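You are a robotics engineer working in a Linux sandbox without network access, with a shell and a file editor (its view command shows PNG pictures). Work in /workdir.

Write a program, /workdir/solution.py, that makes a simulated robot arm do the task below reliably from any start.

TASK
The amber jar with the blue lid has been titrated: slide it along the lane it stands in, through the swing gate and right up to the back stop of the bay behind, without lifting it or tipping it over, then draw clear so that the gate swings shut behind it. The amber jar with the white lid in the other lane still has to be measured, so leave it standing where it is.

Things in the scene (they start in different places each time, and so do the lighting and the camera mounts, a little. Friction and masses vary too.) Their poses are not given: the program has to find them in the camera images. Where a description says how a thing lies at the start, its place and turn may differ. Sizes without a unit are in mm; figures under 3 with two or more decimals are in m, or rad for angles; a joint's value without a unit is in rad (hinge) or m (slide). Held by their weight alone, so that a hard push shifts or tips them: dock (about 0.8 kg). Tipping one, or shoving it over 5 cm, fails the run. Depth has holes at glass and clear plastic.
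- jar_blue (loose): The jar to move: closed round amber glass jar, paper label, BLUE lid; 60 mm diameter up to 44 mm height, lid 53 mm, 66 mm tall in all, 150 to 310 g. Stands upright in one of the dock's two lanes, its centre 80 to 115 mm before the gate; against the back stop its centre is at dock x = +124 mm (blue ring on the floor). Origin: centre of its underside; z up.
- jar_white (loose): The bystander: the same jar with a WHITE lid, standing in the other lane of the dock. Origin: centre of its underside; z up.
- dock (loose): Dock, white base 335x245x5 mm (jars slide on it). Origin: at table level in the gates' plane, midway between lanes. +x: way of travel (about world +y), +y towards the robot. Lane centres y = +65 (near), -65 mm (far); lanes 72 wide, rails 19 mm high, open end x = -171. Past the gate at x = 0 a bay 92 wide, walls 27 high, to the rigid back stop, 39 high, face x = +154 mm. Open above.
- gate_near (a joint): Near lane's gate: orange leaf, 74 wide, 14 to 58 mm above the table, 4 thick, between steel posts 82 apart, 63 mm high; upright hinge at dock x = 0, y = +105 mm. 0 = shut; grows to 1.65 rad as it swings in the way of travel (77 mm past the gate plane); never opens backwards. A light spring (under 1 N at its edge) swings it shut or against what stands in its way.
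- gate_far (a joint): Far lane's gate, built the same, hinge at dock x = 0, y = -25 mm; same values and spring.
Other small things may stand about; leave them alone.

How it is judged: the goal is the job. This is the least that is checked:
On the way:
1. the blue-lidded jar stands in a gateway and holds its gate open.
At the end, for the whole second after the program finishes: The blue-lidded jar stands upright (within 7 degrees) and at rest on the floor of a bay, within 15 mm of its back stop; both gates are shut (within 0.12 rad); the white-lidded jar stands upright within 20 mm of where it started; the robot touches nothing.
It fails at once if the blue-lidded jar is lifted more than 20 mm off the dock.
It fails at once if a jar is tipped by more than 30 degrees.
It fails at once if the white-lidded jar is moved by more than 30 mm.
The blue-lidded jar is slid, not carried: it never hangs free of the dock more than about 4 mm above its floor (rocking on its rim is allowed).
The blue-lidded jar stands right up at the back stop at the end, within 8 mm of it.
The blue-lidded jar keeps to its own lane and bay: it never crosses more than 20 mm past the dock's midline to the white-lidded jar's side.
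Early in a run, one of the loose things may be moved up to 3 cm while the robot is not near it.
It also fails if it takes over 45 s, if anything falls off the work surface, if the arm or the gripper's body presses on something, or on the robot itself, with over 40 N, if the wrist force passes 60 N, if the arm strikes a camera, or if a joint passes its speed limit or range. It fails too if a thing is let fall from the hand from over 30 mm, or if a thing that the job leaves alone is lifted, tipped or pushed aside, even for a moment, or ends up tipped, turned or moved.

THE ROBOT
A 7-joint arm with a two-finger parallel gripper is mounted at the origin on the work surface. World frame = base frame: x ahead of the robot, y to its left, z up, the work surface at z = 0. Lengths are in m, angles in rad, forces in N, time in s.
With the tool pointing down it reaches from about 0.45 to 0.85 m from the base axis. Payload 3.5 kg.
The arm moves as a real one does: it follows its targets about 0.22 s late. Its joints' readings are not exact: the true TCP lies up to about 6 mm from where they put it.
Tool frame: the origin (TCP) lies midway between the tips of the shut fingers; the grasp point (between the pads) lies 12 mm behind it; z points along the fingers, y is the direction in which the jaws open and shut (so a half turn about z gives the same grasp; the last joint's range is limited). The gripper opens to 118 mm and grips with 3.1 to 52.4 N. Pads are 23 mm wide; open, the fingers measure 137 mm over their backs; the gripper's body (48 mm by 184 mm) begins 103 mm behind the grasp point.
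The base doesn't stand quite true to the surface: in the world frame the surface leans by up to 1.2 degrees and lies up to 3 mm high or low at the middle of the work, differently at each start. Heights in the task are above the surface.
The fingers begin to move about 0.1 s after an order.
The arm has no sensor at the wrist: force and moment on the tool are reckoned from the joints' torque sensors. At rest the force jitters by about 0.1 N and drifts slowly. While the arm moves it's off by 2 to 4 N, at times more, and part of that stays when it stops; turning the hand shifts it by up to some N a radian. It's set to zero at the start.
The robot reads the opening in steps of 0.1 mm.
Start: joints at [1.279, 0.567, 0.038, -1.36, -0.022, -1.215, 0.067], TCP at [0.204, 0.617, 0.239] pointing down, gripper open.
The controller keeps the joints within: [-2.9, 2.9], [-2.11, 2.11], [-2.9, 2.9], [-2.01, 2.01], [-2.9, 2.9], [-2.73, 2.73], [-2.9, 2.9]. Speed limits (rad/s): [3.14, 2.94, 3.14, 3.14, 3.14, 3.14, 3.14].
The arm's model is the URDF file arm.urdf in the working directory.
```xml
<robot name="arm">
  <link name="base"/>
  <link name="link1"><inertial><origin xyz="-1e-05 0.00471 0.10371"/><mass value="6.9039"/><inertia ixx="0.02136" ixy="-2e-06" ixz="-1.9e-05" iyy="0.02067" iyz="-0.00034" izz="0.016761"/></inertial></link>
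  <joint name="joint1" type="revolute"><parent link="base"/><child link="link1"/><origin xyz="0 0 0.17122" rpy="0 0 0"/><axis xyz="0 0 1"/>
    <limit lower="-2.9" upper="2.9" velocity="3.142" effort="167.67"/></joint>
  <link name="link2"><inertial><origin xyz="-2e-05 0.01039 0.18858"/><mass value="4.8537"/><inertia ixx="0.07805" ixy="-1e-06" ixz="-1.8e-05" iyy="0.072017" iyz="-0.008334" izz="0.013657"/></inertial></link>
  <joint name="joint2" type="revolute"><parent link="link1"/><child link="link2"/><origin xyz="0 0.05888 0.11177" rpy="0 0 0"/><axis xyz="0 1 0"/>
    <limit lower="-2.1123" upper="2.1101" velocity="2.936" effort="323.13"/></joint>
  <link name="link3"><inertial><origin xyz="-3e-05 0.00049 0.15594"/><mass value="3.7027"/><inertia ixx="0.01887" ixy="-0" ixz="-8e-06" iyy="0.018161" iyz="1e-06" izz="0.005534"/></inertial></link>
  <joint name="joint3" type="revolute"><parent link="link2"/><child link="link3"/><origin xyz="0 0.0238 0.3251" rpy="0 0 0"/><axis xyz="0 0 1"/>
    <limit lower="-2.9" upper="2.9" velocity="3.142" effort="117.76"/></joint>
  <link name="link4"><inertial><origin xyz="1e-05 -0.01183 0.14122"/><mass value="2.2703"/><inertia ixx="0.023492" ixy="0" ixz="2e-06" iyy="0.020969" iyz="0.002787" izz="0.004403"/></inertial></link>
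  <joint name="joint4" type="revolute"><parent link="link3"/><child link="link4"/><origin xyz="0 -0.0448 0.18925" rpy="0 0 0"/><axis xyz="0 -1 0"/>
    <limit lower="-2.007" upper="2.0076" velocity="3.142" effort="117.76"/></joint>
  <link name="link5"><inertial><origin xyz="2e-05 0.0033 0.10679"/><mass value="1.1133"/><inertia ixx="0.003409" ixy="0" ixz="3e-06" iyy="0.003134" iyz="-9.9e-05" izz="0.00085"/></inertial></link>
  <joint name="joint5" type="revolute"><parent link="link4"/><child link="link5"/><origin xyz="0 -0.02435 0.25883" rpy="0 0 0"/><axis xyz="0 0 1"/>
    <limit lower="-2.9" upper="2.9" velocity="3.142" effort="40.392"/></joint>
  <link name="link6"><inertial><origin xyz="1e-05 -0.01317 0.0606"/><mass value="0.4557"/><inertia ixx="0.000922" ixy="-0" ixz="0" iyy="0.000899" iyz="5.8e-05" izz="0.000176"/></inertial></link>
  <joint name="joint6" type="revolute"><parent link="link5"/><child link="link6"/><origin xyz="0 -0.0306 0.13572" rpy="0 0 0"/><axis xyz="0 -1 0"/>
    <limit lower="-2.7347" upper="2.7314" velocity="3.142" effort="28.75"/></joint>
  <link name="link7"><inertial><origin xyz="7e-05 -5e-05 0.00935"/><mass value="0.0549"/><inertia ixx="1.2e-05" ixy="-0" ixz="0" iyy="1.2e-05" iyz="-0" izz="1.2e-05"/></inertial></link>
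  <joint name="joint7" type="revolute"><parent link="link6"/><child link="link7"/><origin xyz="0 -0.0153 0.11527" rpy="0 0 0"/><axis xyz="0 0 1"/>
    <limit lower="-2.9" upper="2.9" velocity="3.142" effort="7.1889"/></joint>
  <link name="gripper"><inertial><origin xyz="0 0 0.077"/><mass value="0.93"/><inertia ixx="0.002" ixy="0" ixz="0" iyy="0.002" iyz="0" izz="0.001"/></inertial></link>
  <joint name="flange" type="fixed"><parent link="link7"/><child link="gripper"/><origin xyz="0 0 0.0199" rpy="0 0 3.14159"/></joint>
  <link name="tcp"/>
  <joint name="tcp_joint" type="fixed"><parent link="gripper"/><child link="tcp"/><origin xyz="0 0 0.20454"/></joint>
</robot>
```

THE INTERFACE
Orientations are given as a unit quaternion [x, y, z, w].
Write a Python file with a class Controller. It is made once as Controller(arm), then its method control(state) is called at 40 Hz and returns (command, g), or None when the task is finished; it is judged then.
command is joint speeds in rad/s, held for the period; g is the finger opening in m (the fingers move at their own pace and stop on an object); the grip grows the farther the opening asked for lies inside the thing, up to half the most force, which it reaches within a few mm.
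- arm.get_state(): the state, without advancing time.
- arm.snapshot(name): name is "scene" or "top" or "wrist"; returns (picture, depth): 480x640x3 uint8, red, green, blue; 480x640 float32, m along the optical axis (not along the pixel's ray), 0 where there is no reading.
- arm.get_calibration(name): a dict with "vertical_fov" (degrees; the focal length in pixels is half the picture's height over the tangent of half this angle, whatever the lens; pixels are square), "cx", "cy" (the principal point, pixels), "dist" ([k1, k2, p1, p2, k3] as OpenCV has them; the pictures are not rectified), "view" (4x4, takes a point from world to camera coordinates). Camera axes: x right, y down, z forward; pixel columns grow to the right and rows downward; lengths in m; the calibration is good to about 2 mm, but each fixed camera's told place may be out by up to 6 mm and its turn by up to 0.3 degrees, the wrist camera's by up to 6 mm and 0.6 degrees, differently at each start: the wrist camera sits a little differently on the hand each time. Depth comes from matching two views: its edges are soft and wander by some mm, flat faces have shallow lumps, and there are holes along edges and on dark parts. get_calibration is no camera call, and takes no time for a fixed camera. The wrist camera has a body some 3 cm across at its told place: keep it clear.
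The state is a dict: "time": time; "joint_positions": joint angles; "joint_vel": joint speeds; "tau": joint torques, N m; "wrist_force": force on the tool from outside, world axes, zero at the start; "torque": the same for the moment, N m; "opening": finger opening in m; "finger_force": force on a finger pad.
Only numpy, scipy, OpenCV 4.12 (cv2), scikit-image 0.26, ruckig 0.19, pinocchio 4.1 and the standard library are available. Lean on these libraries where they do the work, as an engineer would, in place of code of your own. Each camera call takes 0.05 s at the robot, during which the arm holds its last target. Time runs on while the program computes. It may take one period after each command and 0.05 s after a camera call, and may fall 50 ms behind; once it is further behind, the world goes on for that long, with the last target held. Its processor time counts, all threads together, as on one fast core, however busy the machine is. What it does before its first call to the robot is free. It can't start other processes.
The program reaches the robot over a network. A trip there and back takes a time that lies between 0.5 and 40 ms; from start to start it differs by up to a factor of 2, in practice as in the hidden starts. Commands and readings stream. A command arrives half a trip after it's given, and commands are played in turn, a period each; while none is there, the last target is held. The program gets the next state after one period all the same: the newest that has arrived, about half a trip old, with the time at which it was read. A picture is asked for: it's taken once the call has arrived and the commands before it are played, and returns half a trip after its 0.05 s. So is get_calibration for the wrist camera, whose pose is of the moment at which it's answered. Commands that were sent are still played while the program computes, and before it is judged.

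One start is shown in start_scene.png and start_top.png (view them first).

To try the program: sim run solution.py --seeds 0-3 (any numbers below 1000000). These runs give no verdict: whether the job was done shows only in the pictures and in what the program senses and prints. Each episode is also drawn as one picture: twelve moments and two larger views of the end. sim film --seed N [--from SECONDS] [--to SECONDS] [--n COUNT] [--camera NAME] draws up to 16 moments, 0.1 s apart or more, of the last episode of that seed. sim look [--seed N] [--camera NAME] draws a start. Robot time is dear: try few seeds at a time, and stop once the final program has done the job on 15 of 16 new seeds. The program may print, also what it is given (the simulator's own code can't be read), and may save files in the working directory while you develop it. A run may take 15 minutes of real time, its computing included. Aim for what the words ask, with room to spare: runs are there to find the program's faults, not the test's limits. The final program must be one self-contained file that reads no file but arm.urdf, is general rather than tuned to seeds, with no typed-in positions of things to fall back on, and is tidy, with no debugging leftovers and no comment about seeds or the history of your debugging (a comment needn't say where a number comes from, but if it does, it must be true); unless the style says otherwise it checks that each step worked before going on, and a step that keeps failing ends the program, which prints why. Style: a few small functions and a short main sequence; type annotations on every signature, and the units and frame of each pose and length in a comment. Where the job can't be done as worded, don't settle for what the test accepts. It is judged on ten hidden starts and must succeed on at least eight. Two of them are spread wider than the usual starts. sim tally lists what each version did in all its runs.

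View /workdir/start_scene.png

View /workdir/start_top.png

```bash
cd /workdir; ls -la; sim --help; sim run --help; sim look --help; sim film --help; nproc; cat arm.urdf | tail -20
```

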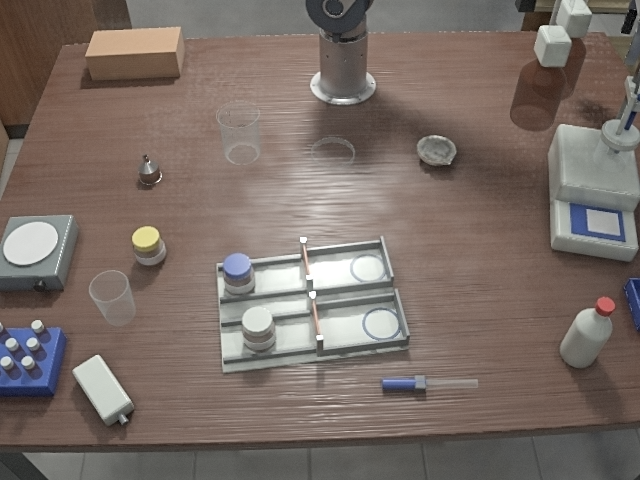

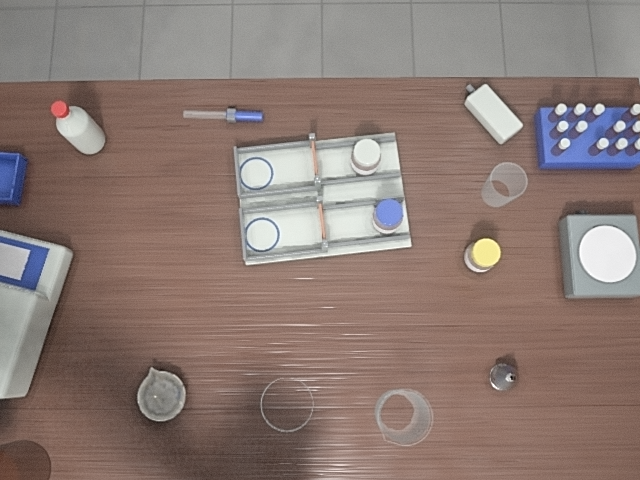

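```text
total 832
drwxr-xr-x  3 agent agent   4096 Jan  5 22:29 .
drwxr-xr-x 23 root  root    4096 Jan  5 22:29 ..
-rw-r--r--  1 agent agent   3471 Jan  1  1970 arm.urdf
drwxr-xr-x  2 agent agent   4096 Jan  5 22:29 pics
-rw-r--r--  1 agent agent 400315 Jan  1  1970 start_scene.png
-rw-r--r--  1 agent agent 430340 Jan  1  1970 start_top.png
usage: sim [-h] {run,look,film,tally} ...

positional arguments:
  {run,look,film,tally}

options:
  -h, --help            show this help message and exit
usage: sim run [-h] [--seeds SEEDS] [--film] program

positional arguments:
  program

options:
  -h, --help     show this help message and exit
  --seeds SEEDS
  --film
usage: sim look [-h] [--seed SEED] [--camera CAMERA]

options:
  -h, --help       show this help message and exit
  --seed SEED
  --camera CAMERA
usage: sim film [-h] [--seed SEED] [--from START] [--to STOP] [--n N]
                [--camera CAMERA]

options:
  -h, --help       show this help message and exit
  --seed SEED
  --from START
  --to STOP
  --n N
  --camera CAMERA
4
  <link name="link3"><inertial><origin xyz="-3e-05 0.00049 0.15594"/><mass value="3.7027"/><inertia ixx="0.01887" ixy="-0" ixz="-8e-06" iyy="0.018161" iyz="1e-06" izz="0.005534"/></inertial></link>
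  <joint name="joint3" type="revolute"><parent link="link2"/><child link="link3"/><origin xyz="0 0.0238 0.3251" rpy="0 0 0"/><axis xyz="0 0 1"/>
    <limit lower="-2.9" upper="2.9" velocity="3.142" effort="117.76"/></joint>
  <link name="link4"><inertial><origin xyz="1e-05 -0.01183 0.14122"/><mass value="2.2703"/><inertia ixx="0.023492" ixy="0" ixz="2e-06" iyy="0.020969" iyz="0.002787" izz="0.004403"/></inertial></link>
  <joint name="joint4" type="revolute"><parent link="link3"/><child link="link4"/><origin xyz="0 -0.0448 0.18925" rpy="0 0 0"/><axis xyz="0 -1 0"/>
    <limit lower="-2.007" upper="2.0076" velocity="3.142" effort="117.76"/></joint>
  <link name="link5"><inertial><origin xyz="2e-05 0.0033 0.10679"/><mass value="1.1133"/><inertia ixx="0.003409" ixy="0" ixz="3e-06" iyy="0.003134" iyz="-9.9e-05" izz="0.00085"/></inertial></link>
  <joint name="joint5" type="revolute"><parent link="link4"/><child link="link5"/><origin xyz="0 -0.02435 0.25883" rpy="0 0 0"/><axis xyz="0 0 1"/>
    <limit lower="-2.9" upper="2.9" velocity="3.142" effort="40.392"/></joint>
  <link name="link6"><inertial><origin xyz="1e-05 -0.01317 0.0606"/><mass value="0.4557"/><inertia ixx="0.000922" ixy="-0" ixz="0" iyy="0.000899" iyz="5.8e-05" izz="0.000176"/></inertial></link>
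  <joint name="joint6" type="revolute"><parent link="link5"/><child link="link6"/><origin xyz="0 -0.0306 0.13572" rpy="0 0 0"/><axis xyz="0 -1 0"/>
    <limit lower="-2.7347" upper="2.7314" velocity="3.142" effort="28.75"/></joint>
  <link name="link7"><inertial><origin xyz="7e-05 -5e-05 0.00935"/><mass value="0.0549"/><inertia ixx="1.2e-05" ixy="-0" ixz="0" iyy="1.2e-05" iyz="-0" izz="1.2e-05"/></inertial></link>
  <joint name="joint7" type="revolute"><parent link="link6"/><child link="link7"/><origin xyz="0 -0.0153 0.11527" rpy="0 0 0"/><axis xyz="0 0 1"/>
    <limit lower="-2.9" upper="2.9" velocity="3.142" effort="7.1889"/></joint>
  <link name="gripper"><inertial><origin xyz="0 0 0.077"/><mass value="0.93"/><inertia ixx="0.002" ixy="0" ixz="0" iyy="0.002" iyz="0" izz="0.001"/></inertial></link>
  <joint name="flange" type="fixed"><parent link="link7"/><child link="gripper"/><origin xyz="0 0 0.0199" rpy="0 0 3.14159"/></joint>
  <link name="tcp"/>
  <joint name="tcp_joint" type="fixed"><parent link="gripper"/><child link="tcp"/><origin xyz="0 0 0.20454"/></joint>
</robot>
```

```bash
cd /workdir; for s in 1 2 3; do sim look --seed $s --camera top; done; sim look --seed 1 --camera wrist; sim look --seed 1; ls pics; python3 -c "import matplotlib; print(1)"
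```

```text
picture: /workdir/pics/look_1.png
picture: /workdir/pics/look_2.png
picture: /workdir/pics/look_3.png
picture: /workdir/pics/look_4.png
picture: /workdir/pics/look_5.png
look_1.png
look_2.png
look_3.png
look_4.png
look_5.png
Traceback (most recent call last):
  File "<string>", line 1, in <module>
    import matplotlib; print(1)
    ^^^^^^^^^^^^^^^^^
ModuleNotFoundError: No module named 'matplotlib'
```

```bash
cd /workdir; python3 -c "
import cv2,numpy as np
a=[cv2.imread(f'pics/look_{i}.png') for i in range(1,6)]
print([x.shape for x in a])
cv2.imwrite('m.png',np.vstack([np.hstack(a[:2]),np.hstack(a[2:4])]))"
```

View /workdir/m.png

```text
[(480, 640, 3), (480, 640, 3), (480, 640, 3), (480, 640, 3), (480, 640, 3)]
```

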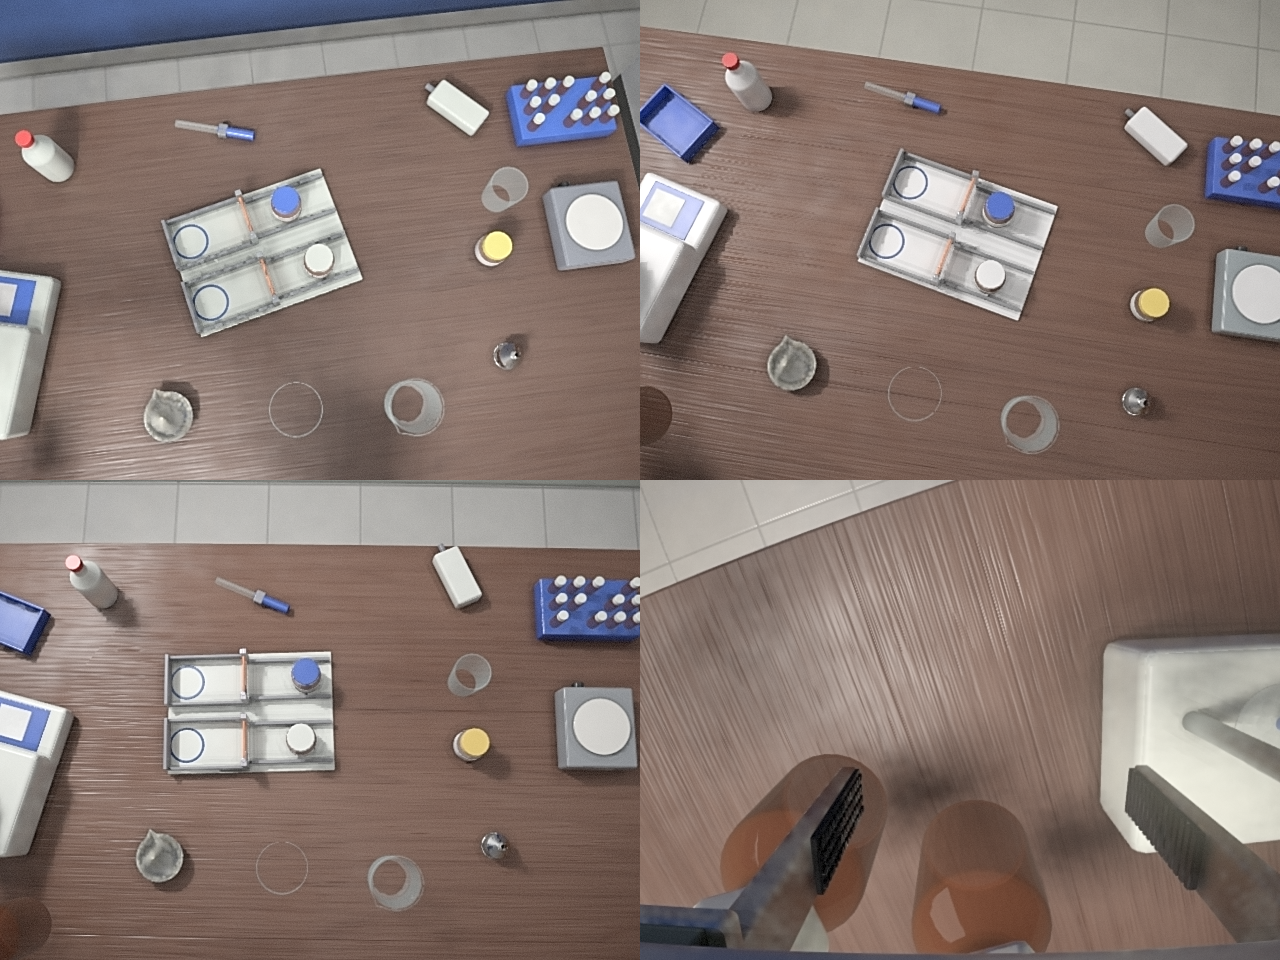

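```bash
cd /workdir; mkdir -p d; cat > probe.py <<'E'
import pickle,numpy as np,time
class Controller:
    def __init__(s,arm): s.arm=arm
    def control(s,st):
        d={n:(s.arm.snapshot(n),s.arm.get_calibration(n)) for n in("scene","top","wrist")}
        d['st']=st
        pickle.dump(d,open('d/start.pkl','wb'))
        print(st)
        for n in("scene","top","wrist"): print(n,d[n][1])
        return None
E
sim run probe.py --seeds 1
```

```text
seed 1: ran (1.52 s)
  peaks (forces smoothed over 0.04 s; joint_speed as a share of its limit): {'wrist_N': 0.1, 'joint_speed': 0.0}
  printed:
    {'time': 0.0, 'joint_positions': array([ 1.27882573,  0.56744481,  0.03862181, -1.36062486, -0.02200398,
           -1.21528755,  0.06699087]), 'joint_vel': array([-0.00090971,  0.00015252,  0.00105933,  0.00143082,  0.00063248,
            0.0001091 ,  0.00046151]), 'tau': array([-6.81142187e-01, -5.45027789e+01, -1.87268594e+00,  1.18297763e+01,
           -5.94660350e-01, -5.12940528e-03,  8.83989293e-03]), 'wrist_force': array([0., 0., 0.]), 'torque': array([ 0.00289478, -0.00662313,  0.00195952]), 'finger_force': 0.0, 'opening': 0.117936}
    scene {'vertical_fov': 41.2762475884385, 'cx': 314.85552003224126, 'cy': 236.92611149724758, 'dist': array([-0.12440731,  0.        ,  0.        ,  0.        ,  0.        ]), 'view': array([[ 0.03595313,  0.99926597, -0.01322504,  0.08676594],
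           [ 0.78918721, -0.03650838, -0.61306662, -0.44584942],
           [-0.61309943,  0.01160463, -0.78992051,  1.62896923],
           [ 0.        ,  0.        ,  0.        ,  1.        ]])}
    top {'vertical_fov': 44.1876661093436, 'cx': 315.3206759255021, 'cy': 249.59790612514212, 'dist': array([-0.03664894,  0.        ,  0.        ,  0.        ,  0.        ]), 'view': array([[-0.12319323, -0.99238132,  0.00165742, -0.03937652],
           [-0.97439407,  0.12064342, -0.18974027,  0.56749165],
           [ 0.18809474, -0.0249897 , -0.98183292,  1.06825606],
           [ 0.        ,  0.        ,  0.        ,  1.        ]])}
    wrist {'vertical_fov': 56.84926003969844, 'cx': 321.89152422246013, 'cy': 241.8018153139419, 'dist': array([-0.08857373,  0.        ,  0.        ,  0.        ,  0.        ]), 'view': array([[ 9.49686733e-01, -3.13201275e-01, -2.66936723e-04,
             1.88944207e-02],
           [-3.03060472e-01, -9.19152313e-01,  2.51621493e-01,
             5.98754163e-01],
           [-7.90535279e-02, -2.38880695e-01, -9.67825683e-01,
             5.91064466e-01],
           [ 0.00000000e+00,  0.00000000e+00,  0.00000000e+00,
             1.00000000e+00]])}
1 run
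```

```bash
cd /workdir; cat > u.py <<'E'
import pickle,numpy as np,cv2,pinocchio as pin
np.set_printoptions(precision=4,suppress=True,linewidth=170)
M=pin.buildModelFromUrdf('arm.urdf');D=M.createData();F=M.getFrameId('tcp')
def fk(q):
    pin.framesForwardKinematics(M,D,np.array(q));return D.oMf[F].homogeneous.copy()
def K(c):
    f=240/np.tan(np.radians(c['vertical_fov'])/2);return np.array([[f,0,c['cx']],[0,f,c['cy']],[0,0,1]])
def cloud(dep,c):
    uv=np.stack(np.meshgrid(np.arange(640.),np.arange(480.)),-1).reshape(-1,1,2)
    r=cv2.undistortPoints(uv,K(c),c['dist']).reshape(480,640,2)
    p=np.dstack([r,np.ones((480,640))])*dep[...,None];T=np.linalg.inv(c['view'])
    return p@T[:3,:3].T+T[:3,3]
def col(z,a,b,v):
    o=cv2.applyColorMap((np.clip((z-a)/(b-a),0,1)*255).astype('u1'),cv2.COLORMAP_TURBO);o[~v]=0;return o
E
python3 -c "
from u import *
d=pickle.load(open('d/start.pkl','rb'))
T=fk(d['st']['joint_positions']);print(T);print(np.linalg.inv(T)@np.linalg.inv(d['wrist'][1]['view']))
rows=[]
for n in('scene','top','wrist'):
    (im,dep),c=d[n];P=cloud(dep,c);print(n,np.linalg.inv(c['view'])[:3,3])
    rows.append(np.hstack([im[...,::-1],col(P[...,2],-.02,.1 if n=='top' else .4,dep>0)]))
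    for x0 in np.arange(0,.8,.1):
        print([round(float(np.max(P[...,2][(dep>0)&(abs(P[...,0]-x0-.05)<.05)&(abs(P[...,1]-y0-.05)<.05)],initial=0)),2) for y0 in np.arange(0,.9,.1)])
cv2.imwrite('m.png',np.vstack(rows))
"
```

View /workdir/m.png

```text
[[ 0.3133  0.9496 -0.0005  0.2036]
 [ 0.9496 -0.3133 -0.0013  0.617 ]
 [-0.0014 -0.     -1.      0.2378]
 [ 0.      0.      0.      1.    ]]
[[ 0.0001 -0.9682 -0.2503  0.0782]
 [ 1.      0.0002 -0.0002 -0.0189]
 [ 0.0002 -0.2503  0.9682 -0.1837]
 [ 0.      0.      0.      1.    ]]
scene [ 1.3475 -0.1219  1.0146]
[0.25, 0.01, 0.01, 0.01, 0.22, 0.23, 0.02, 0.08, 0.0]
[0.25, 0.01, 0.02, 0.02, 0.25, 0.23, 0.26, 0.09, 0.0]
[0.01, 0.03, 0.03, 0.01, 0.25, 0.22, 0.22, 0.0, 0.0]
[0.01, 0.03, 0.02, 0.01, 0.11, 0.26, 0.0, 0.0, 0.0]
[0.03, 0.03, 0.0, 0.01, 0.18, 0.25, 0.0, 0.0, 0.0]
[0.04, 0.04, 0.01, 0.05, 0.09, 0.1, 0.0, 0.0, 0.0]
[0.05, 0.04, 0.01, 0.0, 0.05, 0.06, 0.0, 0.0, 0.0]
[0.05, 0.0, 0.0, 0.13, 0.13, 0.0, 0.0, 0.0, 0.0]
top [ 0.3472 -0.0808  1.1566]
[0.0, 0.0, 0.0, 0.0, 0.0, 0.0, 0.0, 0.0, 0.0]
[0.01, 0.01, 0.01, 0.01, 0.01, 0.0, 0.0, 0.0, 0.0]
[0.01, 0.03, 0.03, 0.01, 0.1, 0.05, 0.0, 0.0, 0.0]
[0.01, 0.02, 0.03, 0.01, 0.11, 0.0, 0.0, 0.0, 0.0]
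[0.02, 0.03, 0.01, 0.01, 0.1, 0.0, 0.0, 0.0, 0.0]
[0.05, 0.03, 0.0, 0.05, 0.06, 0.04, 0.0, 0.0, 0.0]
[0.05, 0.03, 0.0, 0.0, 0.01, 0.02, 0.0, 0.0, 0.0]
[0.03, 0.0, 0.0, 0.12, 0.12, 0.0, 0.0, 0.0, 0.0]
wrist [0.2102 0.6975 0.4214]
[0.0, 0.0, 0.0, 0.05, 0.15, 0.27, 0.32, 0.02, 0.02]
[0.0, 0.0, 0.0, 0.05, 0.2, 0.3, 0.37, 0.01, 0.01]
[0.0, 0.0, 0.03, 0.08, 0.24, 0.34, 0.37, 0.01, 0.01]
[0.0, 0.0, 0.05, 0.15, 0.22, 0.27, 0.11, 0.01, 0.0]
[0.0, 0.0, 0.0, 0.09, 0.11, 0.12, 0.1, 0.01, 0.0]
[0.0, 0.0, 0.0, 0.0, 0.0, 0.0, 0.01, 0.01, 0.0]
[0.0, 0.0, 0.0, 0.0, 0.0, 0.0, 0.0, 0.0, 0.0]
[0.0, 0.0, 0.0, 0.0, 0.0, 0.0, 0.0, 0.0, 0.0]
```

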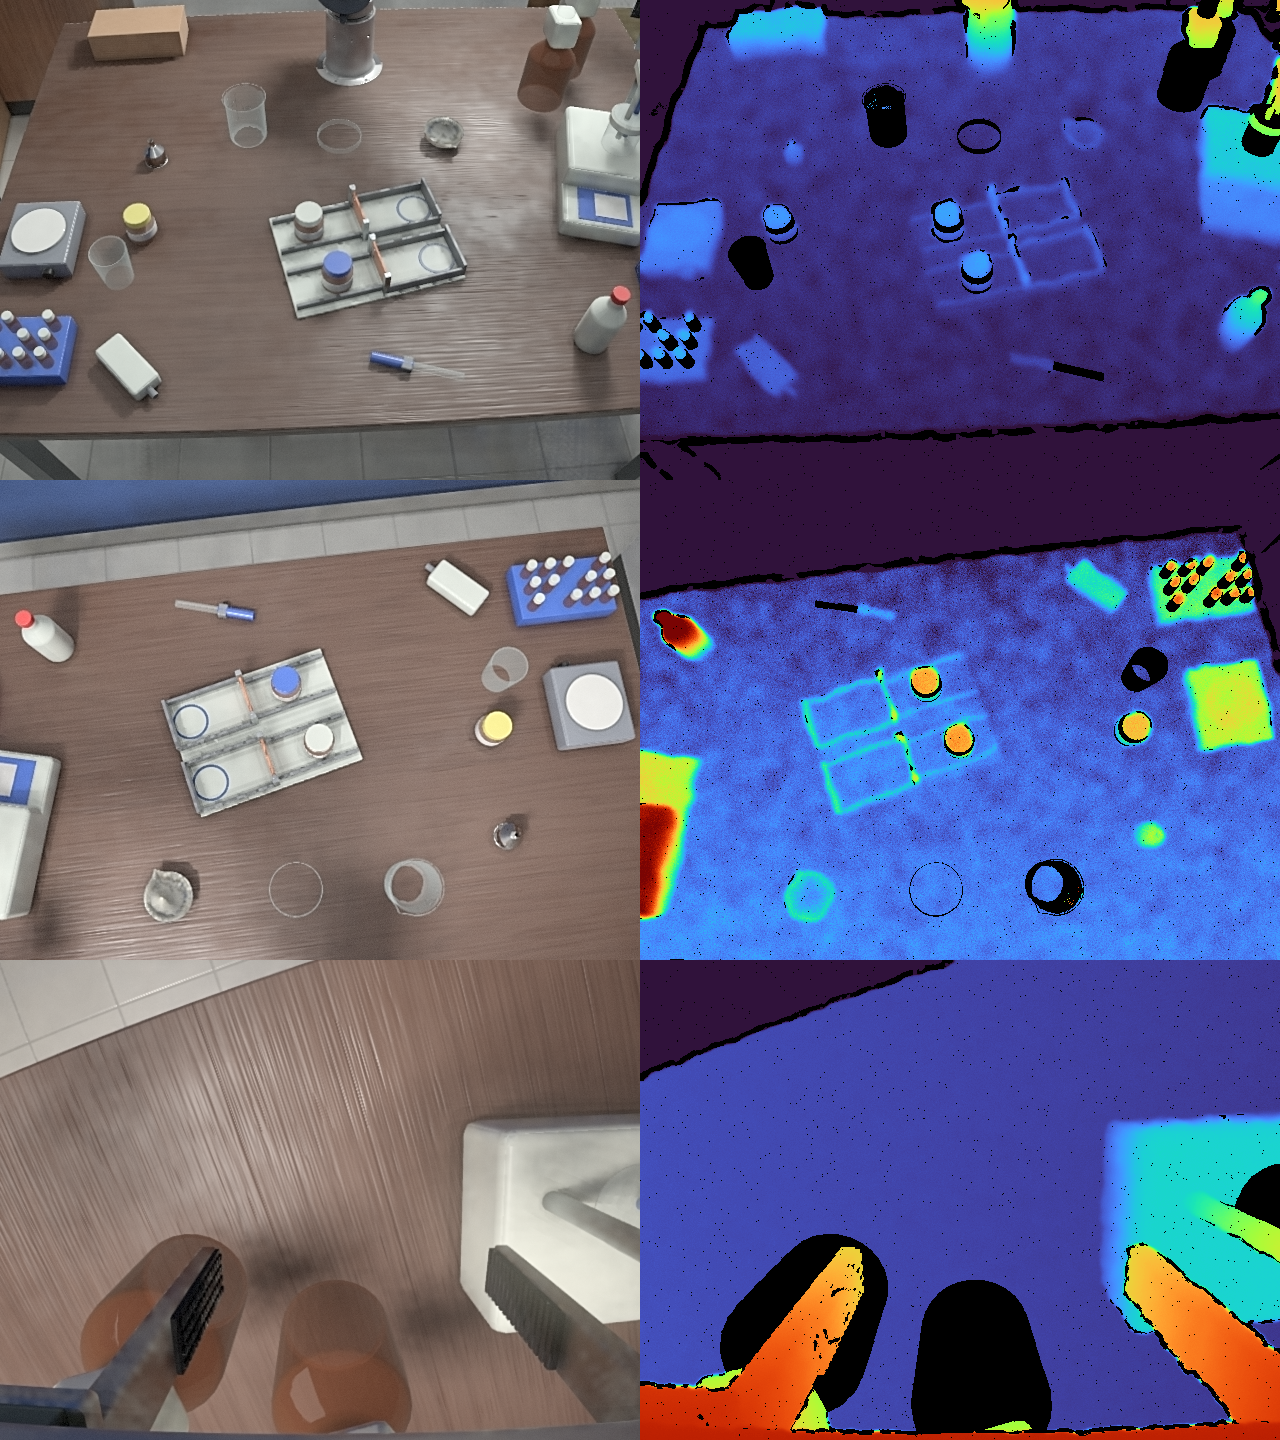

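```bash
cd /workdir; ls pics; python3 -c "
from u import *
d=pickle.load(open('d/start.pkl','rb'))
(im,dep),c=d['top'];P=cloud(dep,c)
for u,v in[(191,241),(211,302),(286,201),(319,258)]:print(P[v-2:v+3,u-2:u+3].mean((0,1)))
"
cat > probe.py <<'E'
import pickle,numpy as np,pinocchio as pin
from scipy.spatial.transform import Rotation as Rot
M=pin.buildModelFromUrdf('arm.urdf');D=M.createData();F=M.getFrameId('tcp')
def fk(q):
    pin.framesForwardKinematics(M,D,q);return D.oMf[F].copy()
class Controller:
    def __init__(s,arm): s.arm=arm;s.gen=s.main();s.g=.118;s.log=[]
    def control(s,st):
        s.st=st;return next(s.gen,None)
    def move(s,p,yaw,T):
        A=fk(s.q);R=Rot.from_euler('xz',[np.pi,yaw]).as_matrix();w=pin.log3(R@A.rotation.T);n=int(T*40)
        for i in range(1,n+1):
            t=i/n;a=t**3*(10-15*t+6*t*t);C=fk(s.q)
            e=np.r_[A.translation+a*(np.array(p)-A.translation)-C.translation,pin.log3(pin.exp3(a*w)@A.rotation@C.rotation.T)]
            J=pin.computeFrameJacobian(M,D,s.q,F,pin.LOCAL_WORLD_ALIGNED);dq=np.linalg.pinv(J)@e;s.q=s.q+dq
            yield dq*40,s.g
        for i in range(20): yield np.zeros(7),s.g
        print(s.st['time'],s.q.round(3),(s.st['joint_positions']-s.q).round(4),fk(s.st['joint_positions']).translation,s.st['wrist_force'])
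    def snap(s):
        d={n:(s.arm.snapshot(n),s.arm.get_calibration(n)) for n in("scene","top","wrist")};d['st']=s.st;s.log.append(d)
    def main(s):
        s.q=s.st['joint_positions'].copy()
        yield from s.move([.204,.617,.43],1.25,1.3)
        yield from s.move([.6,-.05,.43],1.7,2.2)
        for p,g in[([.62,-.08,.22],.118),([.62,-.08,.15],.118),([.70,-.17,.12],.04),([.70,-.17,.1],0),([.67,.03,.1],.03)]:
            s.g=g
            yield from s.move(p,1.8,1.3);s.snap()
        pickle.dump(s.log,open('d/hover.pkl','wb'))
E
```

```text
look_1.png
look_2.png
look_3.png
look_4.png
look_5.png
[ 0.6169  0.1346 -0.001 ]
[0.4898 0.1053 0.0021]
[ 0.6577 -0.0646  0.0627]
[ 0.5317 -0.1122  0.1089]
```

```bash
cd /workdir; sed -i 's/\[.70,-.17,/[.672,-.125,/g; s/\[.67,.03,.1\]/[.63,.055,.1]/; s/\[.62,-.08,/[.59,-.06,/g' probe.py; sim run probe.py --seeds 1; ls pics;python3 -c "
from u import *
L=pickle.load(open('d/hover.pkl','rb'))
rows=[]
for d in L:
    (im,dep),c=d['wrist'];P=cloud(dep,c);T=fk(d['st']['joint_positions']);print((np.linalg.inv(T)@np.linalg.inv(c['view']))[:3,3])
    rows.append(np.hstack([im[...,::-1],col(P[...,2],-.02,.14,dep>0)]))
cv2.imwrite('m.png',np.vstack(rows[:3]));cv2.imwrite('m2.png',np.vstack(rows[3:]))
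"
```

View /workdir/m.png

View /workdir/m2.png

```text
seed 1: ran (15.97 s, 0.05 s of it while the program computed)
  peaks (forces smoothed over 0.04 s; joint_speed as a share of its limit): {'wrist_N': 1.0, 'joint_speed': 0.55}
  printed:
    1.7917 [ 1.253  0.506  0.095 -0.965 -0.046 -1.672  0.082] [ 0.0001 -0.0031 -0.0004 -0.0001  0.0002  0.0004 -0.0001] [0.20394201 0.61661353 0.43196267] [ 0.34921009  0.65599262 -0.23748551]
    4.4917 [ 0.079  0.454 -0.194 -1.077  0.085 -1.618 -1.791] [ 0.0011 -0.0019 -0.0004 -0.0003 -0.0005  0.0004  0.0003] [ 0.59976201 -0.04973506  0.4310401 ] [ 0.79253082  2.54452062 -1.08573932]
    6.2917 [ 0.088  0.532 -0.21  -1.507  0.118 -1.115 -1.946] [-0.0013 -0.0014  0.0005  0.0012 -0.0001 -0.0006  0.0001] [ 0.59044871 -0.06053964  0.22115943] [ 7.25126426e-01  3.63037351e+00 -5.96896171e-04]
    8.3167 [ 0.084  0.602 -0.203 -1.589  0.139 -0.964 -1.964] [-0.     -0.0011 -0.0002  0.0006 -0.0001 -0.0001 -0.    ] [ 0.59041276 -0.06015529  0.15085442] [2.71299061 2.41114207 1.27739309]
    10.3417 [-0.054  0.769 -0.15  -1.342  0.121 -1.039 -2.024] [ 0.0004 -0.0013 -0.0002  0.0003  0.0001  0.0001  0.    ] [ 0.67241487 -0.12483273  0.12101458] [ 2.17884683  2.43990333 -0.23056387]
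    12.3667 [-0.055  0.79  -0.148 -1.359  0.125 -1.002 -2.027] [-0.     -0.0009 -0.0001  0.0006 -0.0002 -0.0001  0.    ] [ 0.67241658 -0.12521007  0.10082734] [2.26127332 1.60745315 0.15452637]
    14.3917 [ 0.249  0.718 -0.183 -1.517  0.151 -0.92  -1.782] [-0.001  -0.0007 -0.      0.0006 -0.0001 -0.     -0.0002] [0.63050919 0.05441952 0.10060371] [1.93120543 2.66827255 0.00291723]
seed 1 drawn, picture: /workdir/pics/film_2_1.png
1 run
film_2_1.png
look_1.png
look_2.png
look_3.png
look_4.png
look_5.png
[ 0.0781 -0.019  -0.1834]
[ 0.0782 -0.0189 -0.1836]
[ 0.078  -0.0189 -0.1836]
[ 0.0783 -0.0189 -0.1837]
[ 0.0786 -0.0189 -0.1838]
```

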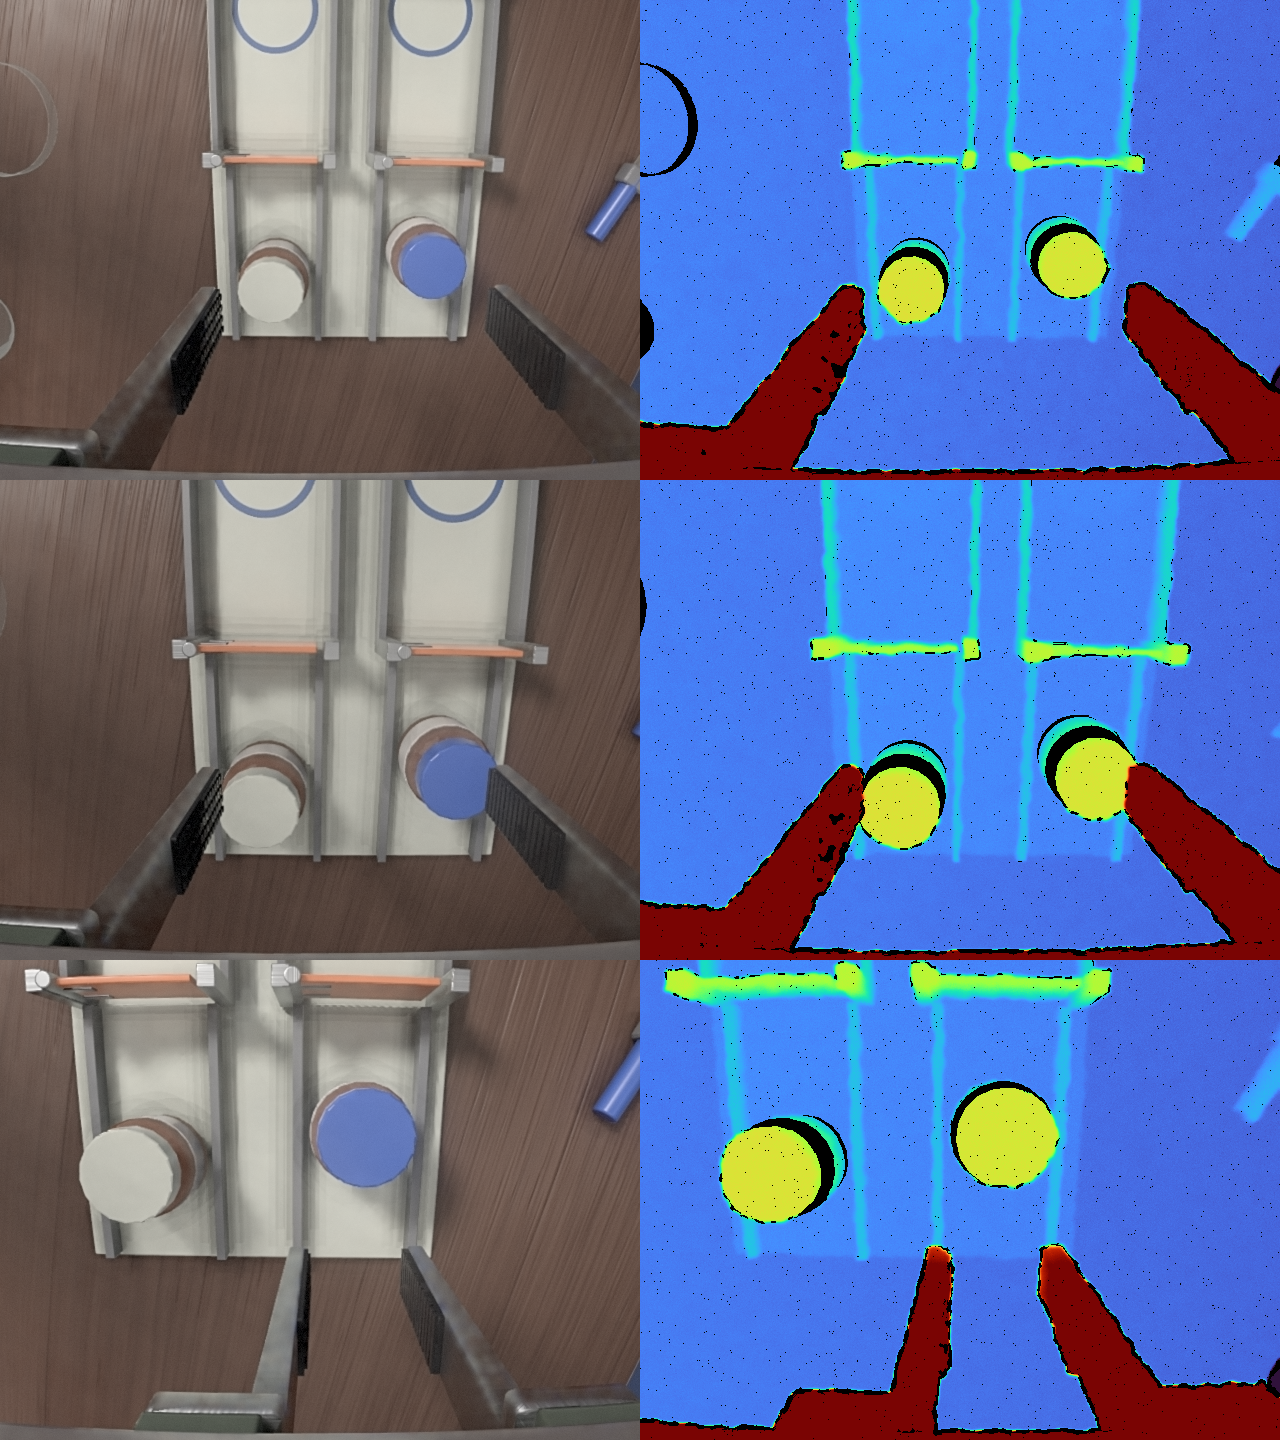

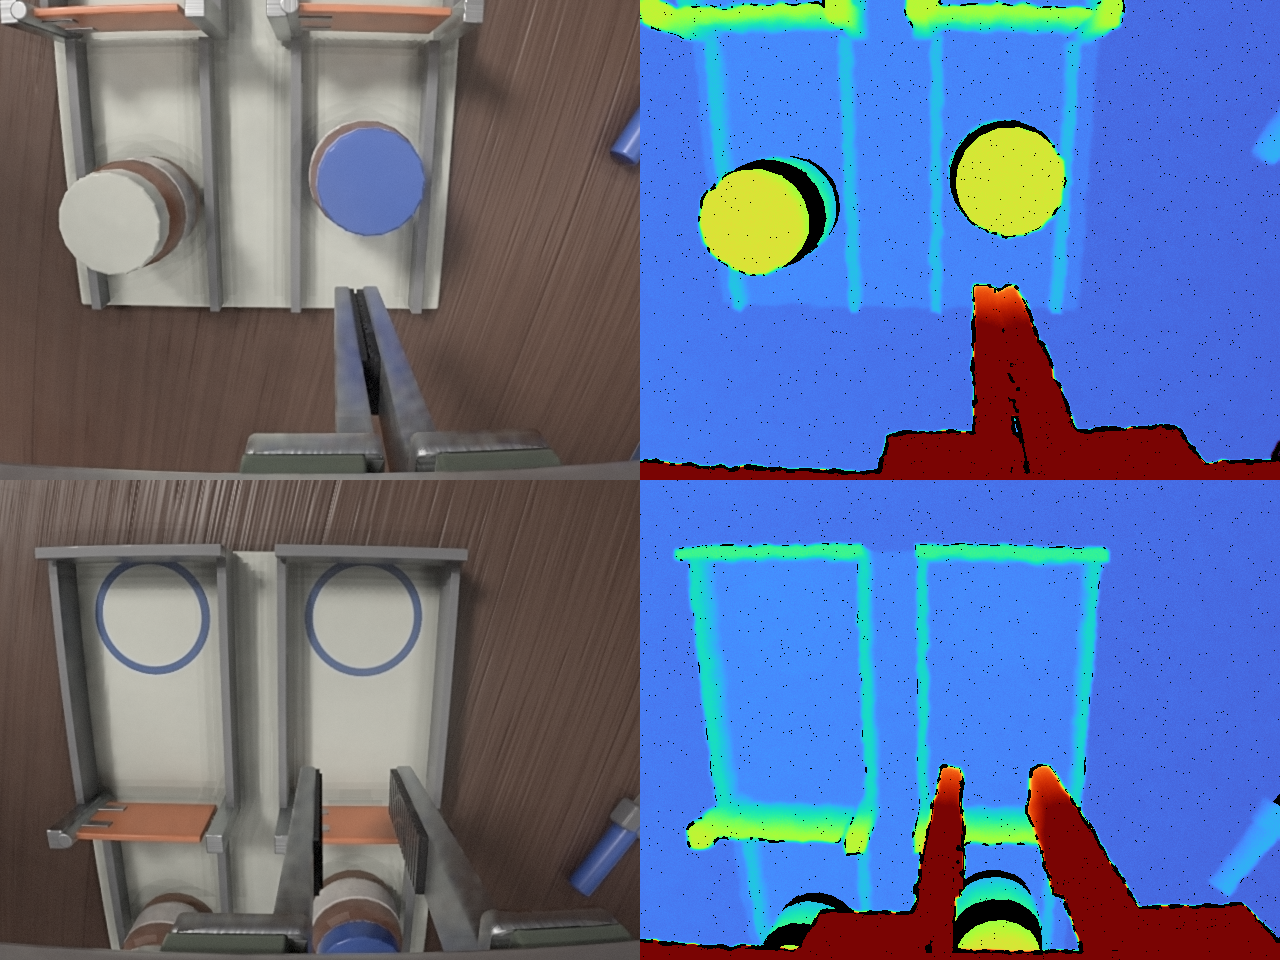

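```bash
cd /workdir; python3 -c "
from u import *
L=pickle.load(open('d/hover.pkl','rb'))
for i in (0,2,3,4):
    d=L[i];(im,dep),c=d['wrist'];P=cloud(dep,c);T=fk(d['st']['joint_positions']);Q=((P-T[:3,3])@T[:3,:3])[dep>0]*1e3
    print('open',d['st']['opening'])
    for z in [6,4,2,0,-2,-4,-8,-15,-25,-35,-45,-55,-65,-75,-85]:
        s=''
        for sg in(-1,1):
            m=Q[(abs(Q[:,2]-z)<1)&(Q[:,1]*sg>0)]
            if len(m)>3:s+=f' n{len(m):5d} x {np.percentile(m[:,0],[2,50,90,98]).round(1)} y {np.percentile(m[:,1],[2,98]).round(1)} |'
        print(z,s)
for d in L:
  for n in ('wrist','top'):
    (im,dep),c=d[n];P=cloud(dep,c);m=(dep>0)&(abs(P[...,2])<.02)&(im[...,0]>im[...,1]*1.1);p=P[m]
    for t in(.01,.005,.003,.003):
        A=np.c_[p[:,:2]-[.6,0],np.ones(len(p))];k=np.linalg.lstsq(A,p[:,2],rcond=None)[0];r=A@k-p[:,2];p=p[abs(r)<t]
    H=P[...,2]-(P[...,:2]-[.6,0])@k[:2]-k[2]
    b=(im[...,2].astype(int)-im[...,0]>40)&(abs(H-.07)<.006)&(dep>0)
    w=(im.min(2)>140)&(abs(H-.005)<.004)&(dep>0)
    print(n,k,r.std().round(4),'lid',P[b].mean(0) if b.any() else 0,np.median(H[b]),'floor',np.median(H[w]))
" 2>/dev/null
```

View /workdir/pics/film_2_1.png

```text
open 0.117936
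6  n   16 x [-40.8  -5.2   6.7   6.9] y [-105.6  -66.6] | n   23 x [-70.7  -5.4   7.5   8.2] y [58.1 97.8] |
4  n   17 x [-73.1  -8.3   6.7   7.3] y [-98.6 -61.2] | n   21 x [-69.1  -3.8   7.7   8.8] y [57.5 95.5] |
2  n   18 x [-31.6   0.8   7.2   7.6] y [-84.1 -65.4] | n   18 x [-18.8   0.4   8.7   9.2] y [56.2 73.7] |
0  n   26 x [-66.2   4.4   8.7   8.8] y [-98.3 -61. ] | n   25 x [-28.3  -4.5   9.5   9.8] y [55.9 70.1] |
-2  n   25 x [-77.8  -2.2   9.1   9.4] y [-99.5 -64.4] | n   37 x [-39.5   6.1  10.3  10.6] y [55.3 85.4] |
-4  n   39 x [-86.2   3.7   9.7   9.8] y [-106.2  -63.1] | n   62 x [-76.4   4.8  10.7  11.1] y [54.4 68.9] |
-8  n   67 x [-74.3   6.5  10.2  10.4] y [-82.5 -59.2] | n  105 x [-20.4   4.   10.8  11.3] y [54.  63.5] |
-15  n   90 x [-30.9   6.9  10.5  10.8] y [-76.1 -63.6] | n  147 x [-28.3   4.3  10.7  11.1] y [54.1 73.8] |
-25  n   85 x [-23.    7.7  10.7  11. ] y [-93.  -63.5] | n  150 x [-17.8   5.1  11.   11.3] y [54.6 68. ] |
-35  n  122 x [-23.    7.1  10.7  11.2] y [-80.1 -62.8] | n  159 x [-17.3   3.3  11.2  11.6] y [54.3 85.5] |
-45  n  112 x [-22.9   7.9  10.9  11.2] y [-80.5 -63.1] | n  242 x [-12.6   6.1  11.2  11.7] y [54.2 69.6] |
-55  n  203 x [-20.1   8.1  10.8  11.1] y [-75.6 -63. ] | n  261 x [-14.9   5.1  10.9  11.2] y [54.2 74.9] |
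-65  n  233 x [-13.2   5.2  10.9  11.3] y [-78.3 -65.4] | n  263 x [-16.2   5.   10.8  11.2] y [56.6 67.8] |
-75  n  291 x [-12.    5.6  10.8  11.2] y [-81.5 -65.1] | n  347 x [-13.    5.3  10.8  11.3] y [56.7 66. ] |
-85  n  377 x [-9.9  5.6 11.  11.5] y [-76.8 -65.2] | n  415 x [-12.    4.   11.1  11.5] y [48.  63.8] |
open 0.04004
6  n    5 x [3.1 5.1 7.  7.5] y [-34.9 -26.4] | n   10 x [-15.3   6.1   7.6   7.6] y [17.7 36.1] |
4  n   11 x [-93.5   6.    7.9   8.1] y [-151.8  -14.7] | n   30 x [-31.9  -4.9   7.8   8.2] y [17.  30.5] |
2  n   11 x [-22.5   5.4   8.6   9. ] y [-34.5 -24.5] | n   17 x [-83.1  -2.9   8.3   8.6] y [ 9.9 94.2] |
0  n   16 x [-81.1   6.8   9.3   9.6] y [-106.   -24.3] | n   20 x [-52.1  -2.    8.8   9.2] y [16.4 78.2] |
-2  n   27 x [-46.1   5.9   9.9  10.1] y [-56.8 -24.5] | n   31 x [-31.1   7.1   9.9  10.1] y [16.2 37. ] |
-4  n   27 x [-43.    8.5  10.3  10.5] y [-47.9 -24.2] | n   45 x [-60.9   1.8  10.2  10.5] y [16.  84.4] |
-8  n   37 x [-24.2   9.7  10.6  10.8] y [-33.  -24.1] | n   62 x [-22.7   9.4  10.8  11. ] y [15.5 25.7] |
-15  n   38 x [-74.4  10.   10.4  10.6] y [-91.8 -21. ] | n  100 x [-54.9   5.4  11.2  11.5] y [15.2 36.4] |
-25  n   55 x [-10.8   9.7  10.8  10.9] y [-34.1 -24. ] | n   92 x [-20.4   7.9  10.7  10.9] y [15.7 26.2] |
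-35  n   60 x [-25.2  10.3  11.1  11.2] y [-34.5 -24.4] | n  113 x [-10.8   8.7  10.9  11.2] y [15.8 24.4] |
-45  n   82 x [-10.   10.3  11.3  11.4] y [-34.6 -24.1] | n  133 x [-33.3   8.3  11.1  11.3] y [15.4 46.7] |
-55  n  115 x [-34.6  10.4  11.2  11.5] y [-80.4 -24.2] | n  197 x [-15.7   9.9  11.4  11.8] y [15.4 29.4] |
-65  n  127 x [-14.8   9.3  11.3  11.5] y [-40.3 -25.8] | n  220 x [-16.5   5.1  11.2  11.6] y [18.  27.9] |
-75  n  149 x [-8.2 10.3 11.  11.4] y [-48.7 -26.4] | n  252 x [-9.2  6.9 11.  11.4] y [18.5 28. ] |
-85  n  175 x [-13.   10.6  11.3  11.7] y [-83.9 -26.7] | n  282 x [-8.4  7.6 11.1 11.5] y [18.3 31.2] |
open 0.000416
6  n    5 x [-87.9   8.2   8.7   8.7] y [-169.6   -9.8] |
4  n    7 x [6.5 8.1 9.  9. ] y [-13.4  -2.5] | n   12 x [-93.2   7.9   8.3   8.4] y [  0.6 115.2] |
2  n    9 x [7.  7.8 9.6 9.7] y [-13.   -0.3] | n   12 x [-89.6   6.3   9.2   9.3] y [  2.4 115.5] |
0  n   17 x [ 0.7  8.3 10.5 10.6] y [-13.6  -1.6] | n    6 x [-80.9  -2.3   9.3   9.6] y [ 0.8 97.8] |
-2  n   16 x [ 4.2 10.5 11.1 11.2] y [-13.   -0.9] | n   12 x [-55.8   9.2  10.2  10.3] y [ 0.9 55.1] |
-4  n   36 x [-88.1   9.9  11.5  11.6] y [-167.8   -0.6] | n   16 x [-68.5   9.8  10.7  10.7] y [ 0.3 80. ] |
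-8  n   56 x [-74.8  10.4  11.9  12.1] y [-149.6   -0.2] | n   17 x [-17.3  10.6  11.   11.1] y [ 0.1 16.6] |
-15  n   82 x [-24.9  10.6  11.4  11.6] y [-13.8  -0.3] | n   22 x [-11.1  10.8  11.2  11.4] y [ 0.3 14.1] |
-25  n   69 x [-14.4  10.8  11.3  11.5] y [-13.5  -0.7] | n   27 x [-54.7  11.   11.6  11.7] y [ 0.2 74.4] |
-35  n  105 x [ 1.7 10.6 11.5 11.7] y [-14.   -0.6] | n   33 x [ 2.8 11.3 11.9 12. ] y [0.1 8.4] |
-45  n   99 x [ 4.3 10.5 11.4 11.6] y [-13.7  -0.3] | n   41 x [-37.5  10.8  11.2  11.3] y [ 0.3 13.3] |
-55  n  136 x [-13.9  10.6  11.4  11.7] y [-14.4  -0.3] | n   61 x [-31.3  10.8  11.3  11.6] y [ 0.1 43.9] |
-65  n  236 x [-12.3   8.3  11.3  11.8] y [-14.7  -0.3] | n   88 x [-23.6  11.6  12.1  12.4] y [ 0.1 13.2] |
-75  n  209 x [-10.   10.1  11.5  11.8] y [-26.5  -0.3] | n   93 x [-19.9  10.9  11.5  11.6] y [ 0.2 55. ] |
-85  n  219 x [-10.5  10.4  11.4  11.7] y [-37.2  -0.2] | n  123 x [-6.8 11.2 11.7 12. ] y [ 0.1 40.9] |
open 0.029952
6  n   13 x [-95.5   3.7   7.8   8.1] y [-94.1  -4. ] | n   12 x [-31.9   1.3   8.2   8.5] y [12.7 28. ] |
4  n   19 x [-93.7   6.8   8.6   8.7] y [-112.5   -9. ] | n   31 x [-79.7   1.2   8.7   8.8] y [ 12.2 132.2] |
2  n    7 x [-85.   -5.1   5.4   7.4] y [-102.4  -19.4] | n   15 x [-72.4 -10.3  -1.5   3.2] y [11.4 55.7] |
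0  n   19 x [-89.8   2.7   9.4   9.6] y [-105.2   -8.2] | n   23 x [-60.3   5.3   9.7  10. ] y [11.1 30.8] |
-2  n   14 x [ 2.  10.1 10.4 10.5] y [-29.1 -19.8] | n   27 x [-78.1   4.4  10.8  11. ] y [11.3 77. ] |
-4  n   20 x [-84.3   8.7  10.9  10.9] y [-106.1  -17.6] | n   41 x [-85.5   7.7  11.3  11.4] y [ 9.7 28.8] |
-8  n   43 x [-62.3  10.7  11.3  11.6] y [-40.1 -17.1] | n   57 x [-82.4   7.4  11.6  12. ] y [10.2 33.4] |
-15  n   46 x [-56.7  10.9  11.4  11.5] y [-77.5 -20. ] | n   86 x [-58.4   5.8  11.8  12.1] y [10.  37.8] |
-25  n   46 x [-24.9  10.9  11.5  11.6] y [-33.7 -19.2] | n  109 x [-40.7   8.6  11.5  12. ] y [10.3 62.9] |
-35  n   63 x [-57.8  10.4  11.   11.3] y [-79.3 -19.4] | n  129 x [-24.1   8.7  11.2  11.4] y [10.7 25.6] |
-45  n   75 x [-40.5  11.   11.6  11.7] y [-75.  -19.2] | n  133 x [-27.5   9.8  11.7  11.9] y [10.9 22.3] |
-55  n  116 x [-22.2  10.8  11.8  11.9] y [-33.2 -19.5] | n  161 x [-22.3  10.1  11.8  12.1] y [10.7 48.9] |
-65  n  117 x [-10.4  10.1  11.6  11.8] y [-31.1 -20.7] | n  226 x [-15.2   6.3  11.6  12. ] y [13.1 25.9] |
-75  n  130 x [-15.   11.3  11.9  12.2] y [-58.  -21.4] | n  254 x [-14.2   8.9  11.8  12.1] y [13.5 27.9] |
-85  n  157 x [-12.   11.2  11.7  12. ] y [-57.2 -21.7] | n  289 x [-9.   9.2 11.8 12.2] y [13.6 35.3] |
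wrist [-0.0106 -0.0026  0.0021] 0.0009 lid [ 0.6627 -0.0716  0.0723] 0.07102378481414011 floor 0.005166507133460017
top [-0.0169  0.0032 -0.0068] 0.0016 lid [ 0.7613 -0.5586  0.0573] 0.06807241052058366 floor 0.004726056305651694
wrist [-0.0106 -0.0026  0.0021] 0.0008 lid [ 0.6604 -0.0716  0.0725] 0.07110678911836936 floor 0.005076598371795848
top [-0.0174  0.0036 -0.0069] 0.0016 lid [ 0.7657 -0.5043  0.0577] 0.0690496090466994 floor 0.004727803254372744
wrist [-0.0106 -0.0034  0.0018] 0.0007 lid [ 0.6643 -0.0723  0.0724] 0.0711402942966607 floor 0.005018300765805327
top [-0.0173  0.0036 -0.0067] 0.0016 lid [ 0.6678 -0.1807  0.0601] 0.06867494157872903 floor 0.005069266465063004
wrist [-0.0105 -0.0035  0.0018] 0.0007 lid [ 0.6643 -0.0723  0.0724] 0.07111959913833649 floor 0.0050379602761051944
top [-0.0174  0.0036 -0.0069] 0.0016 lid [ 0.6735 -0.1682  0.0597] 0.06701962731440923 floor 0.0055646149200225415
wrist [-0.0108 -0.0013  0.0022] 0.0007 lid [ 0.6578 -0.0513  0.0711] 0.0700875354287433 floor 0.005174754002348906
top [-0.0172  0.0036 -0.0067] 0.0016 lid [ 0.6715 -0.1107  0.0624] 0.07101958899972886 floor 0.004993379021942955
```

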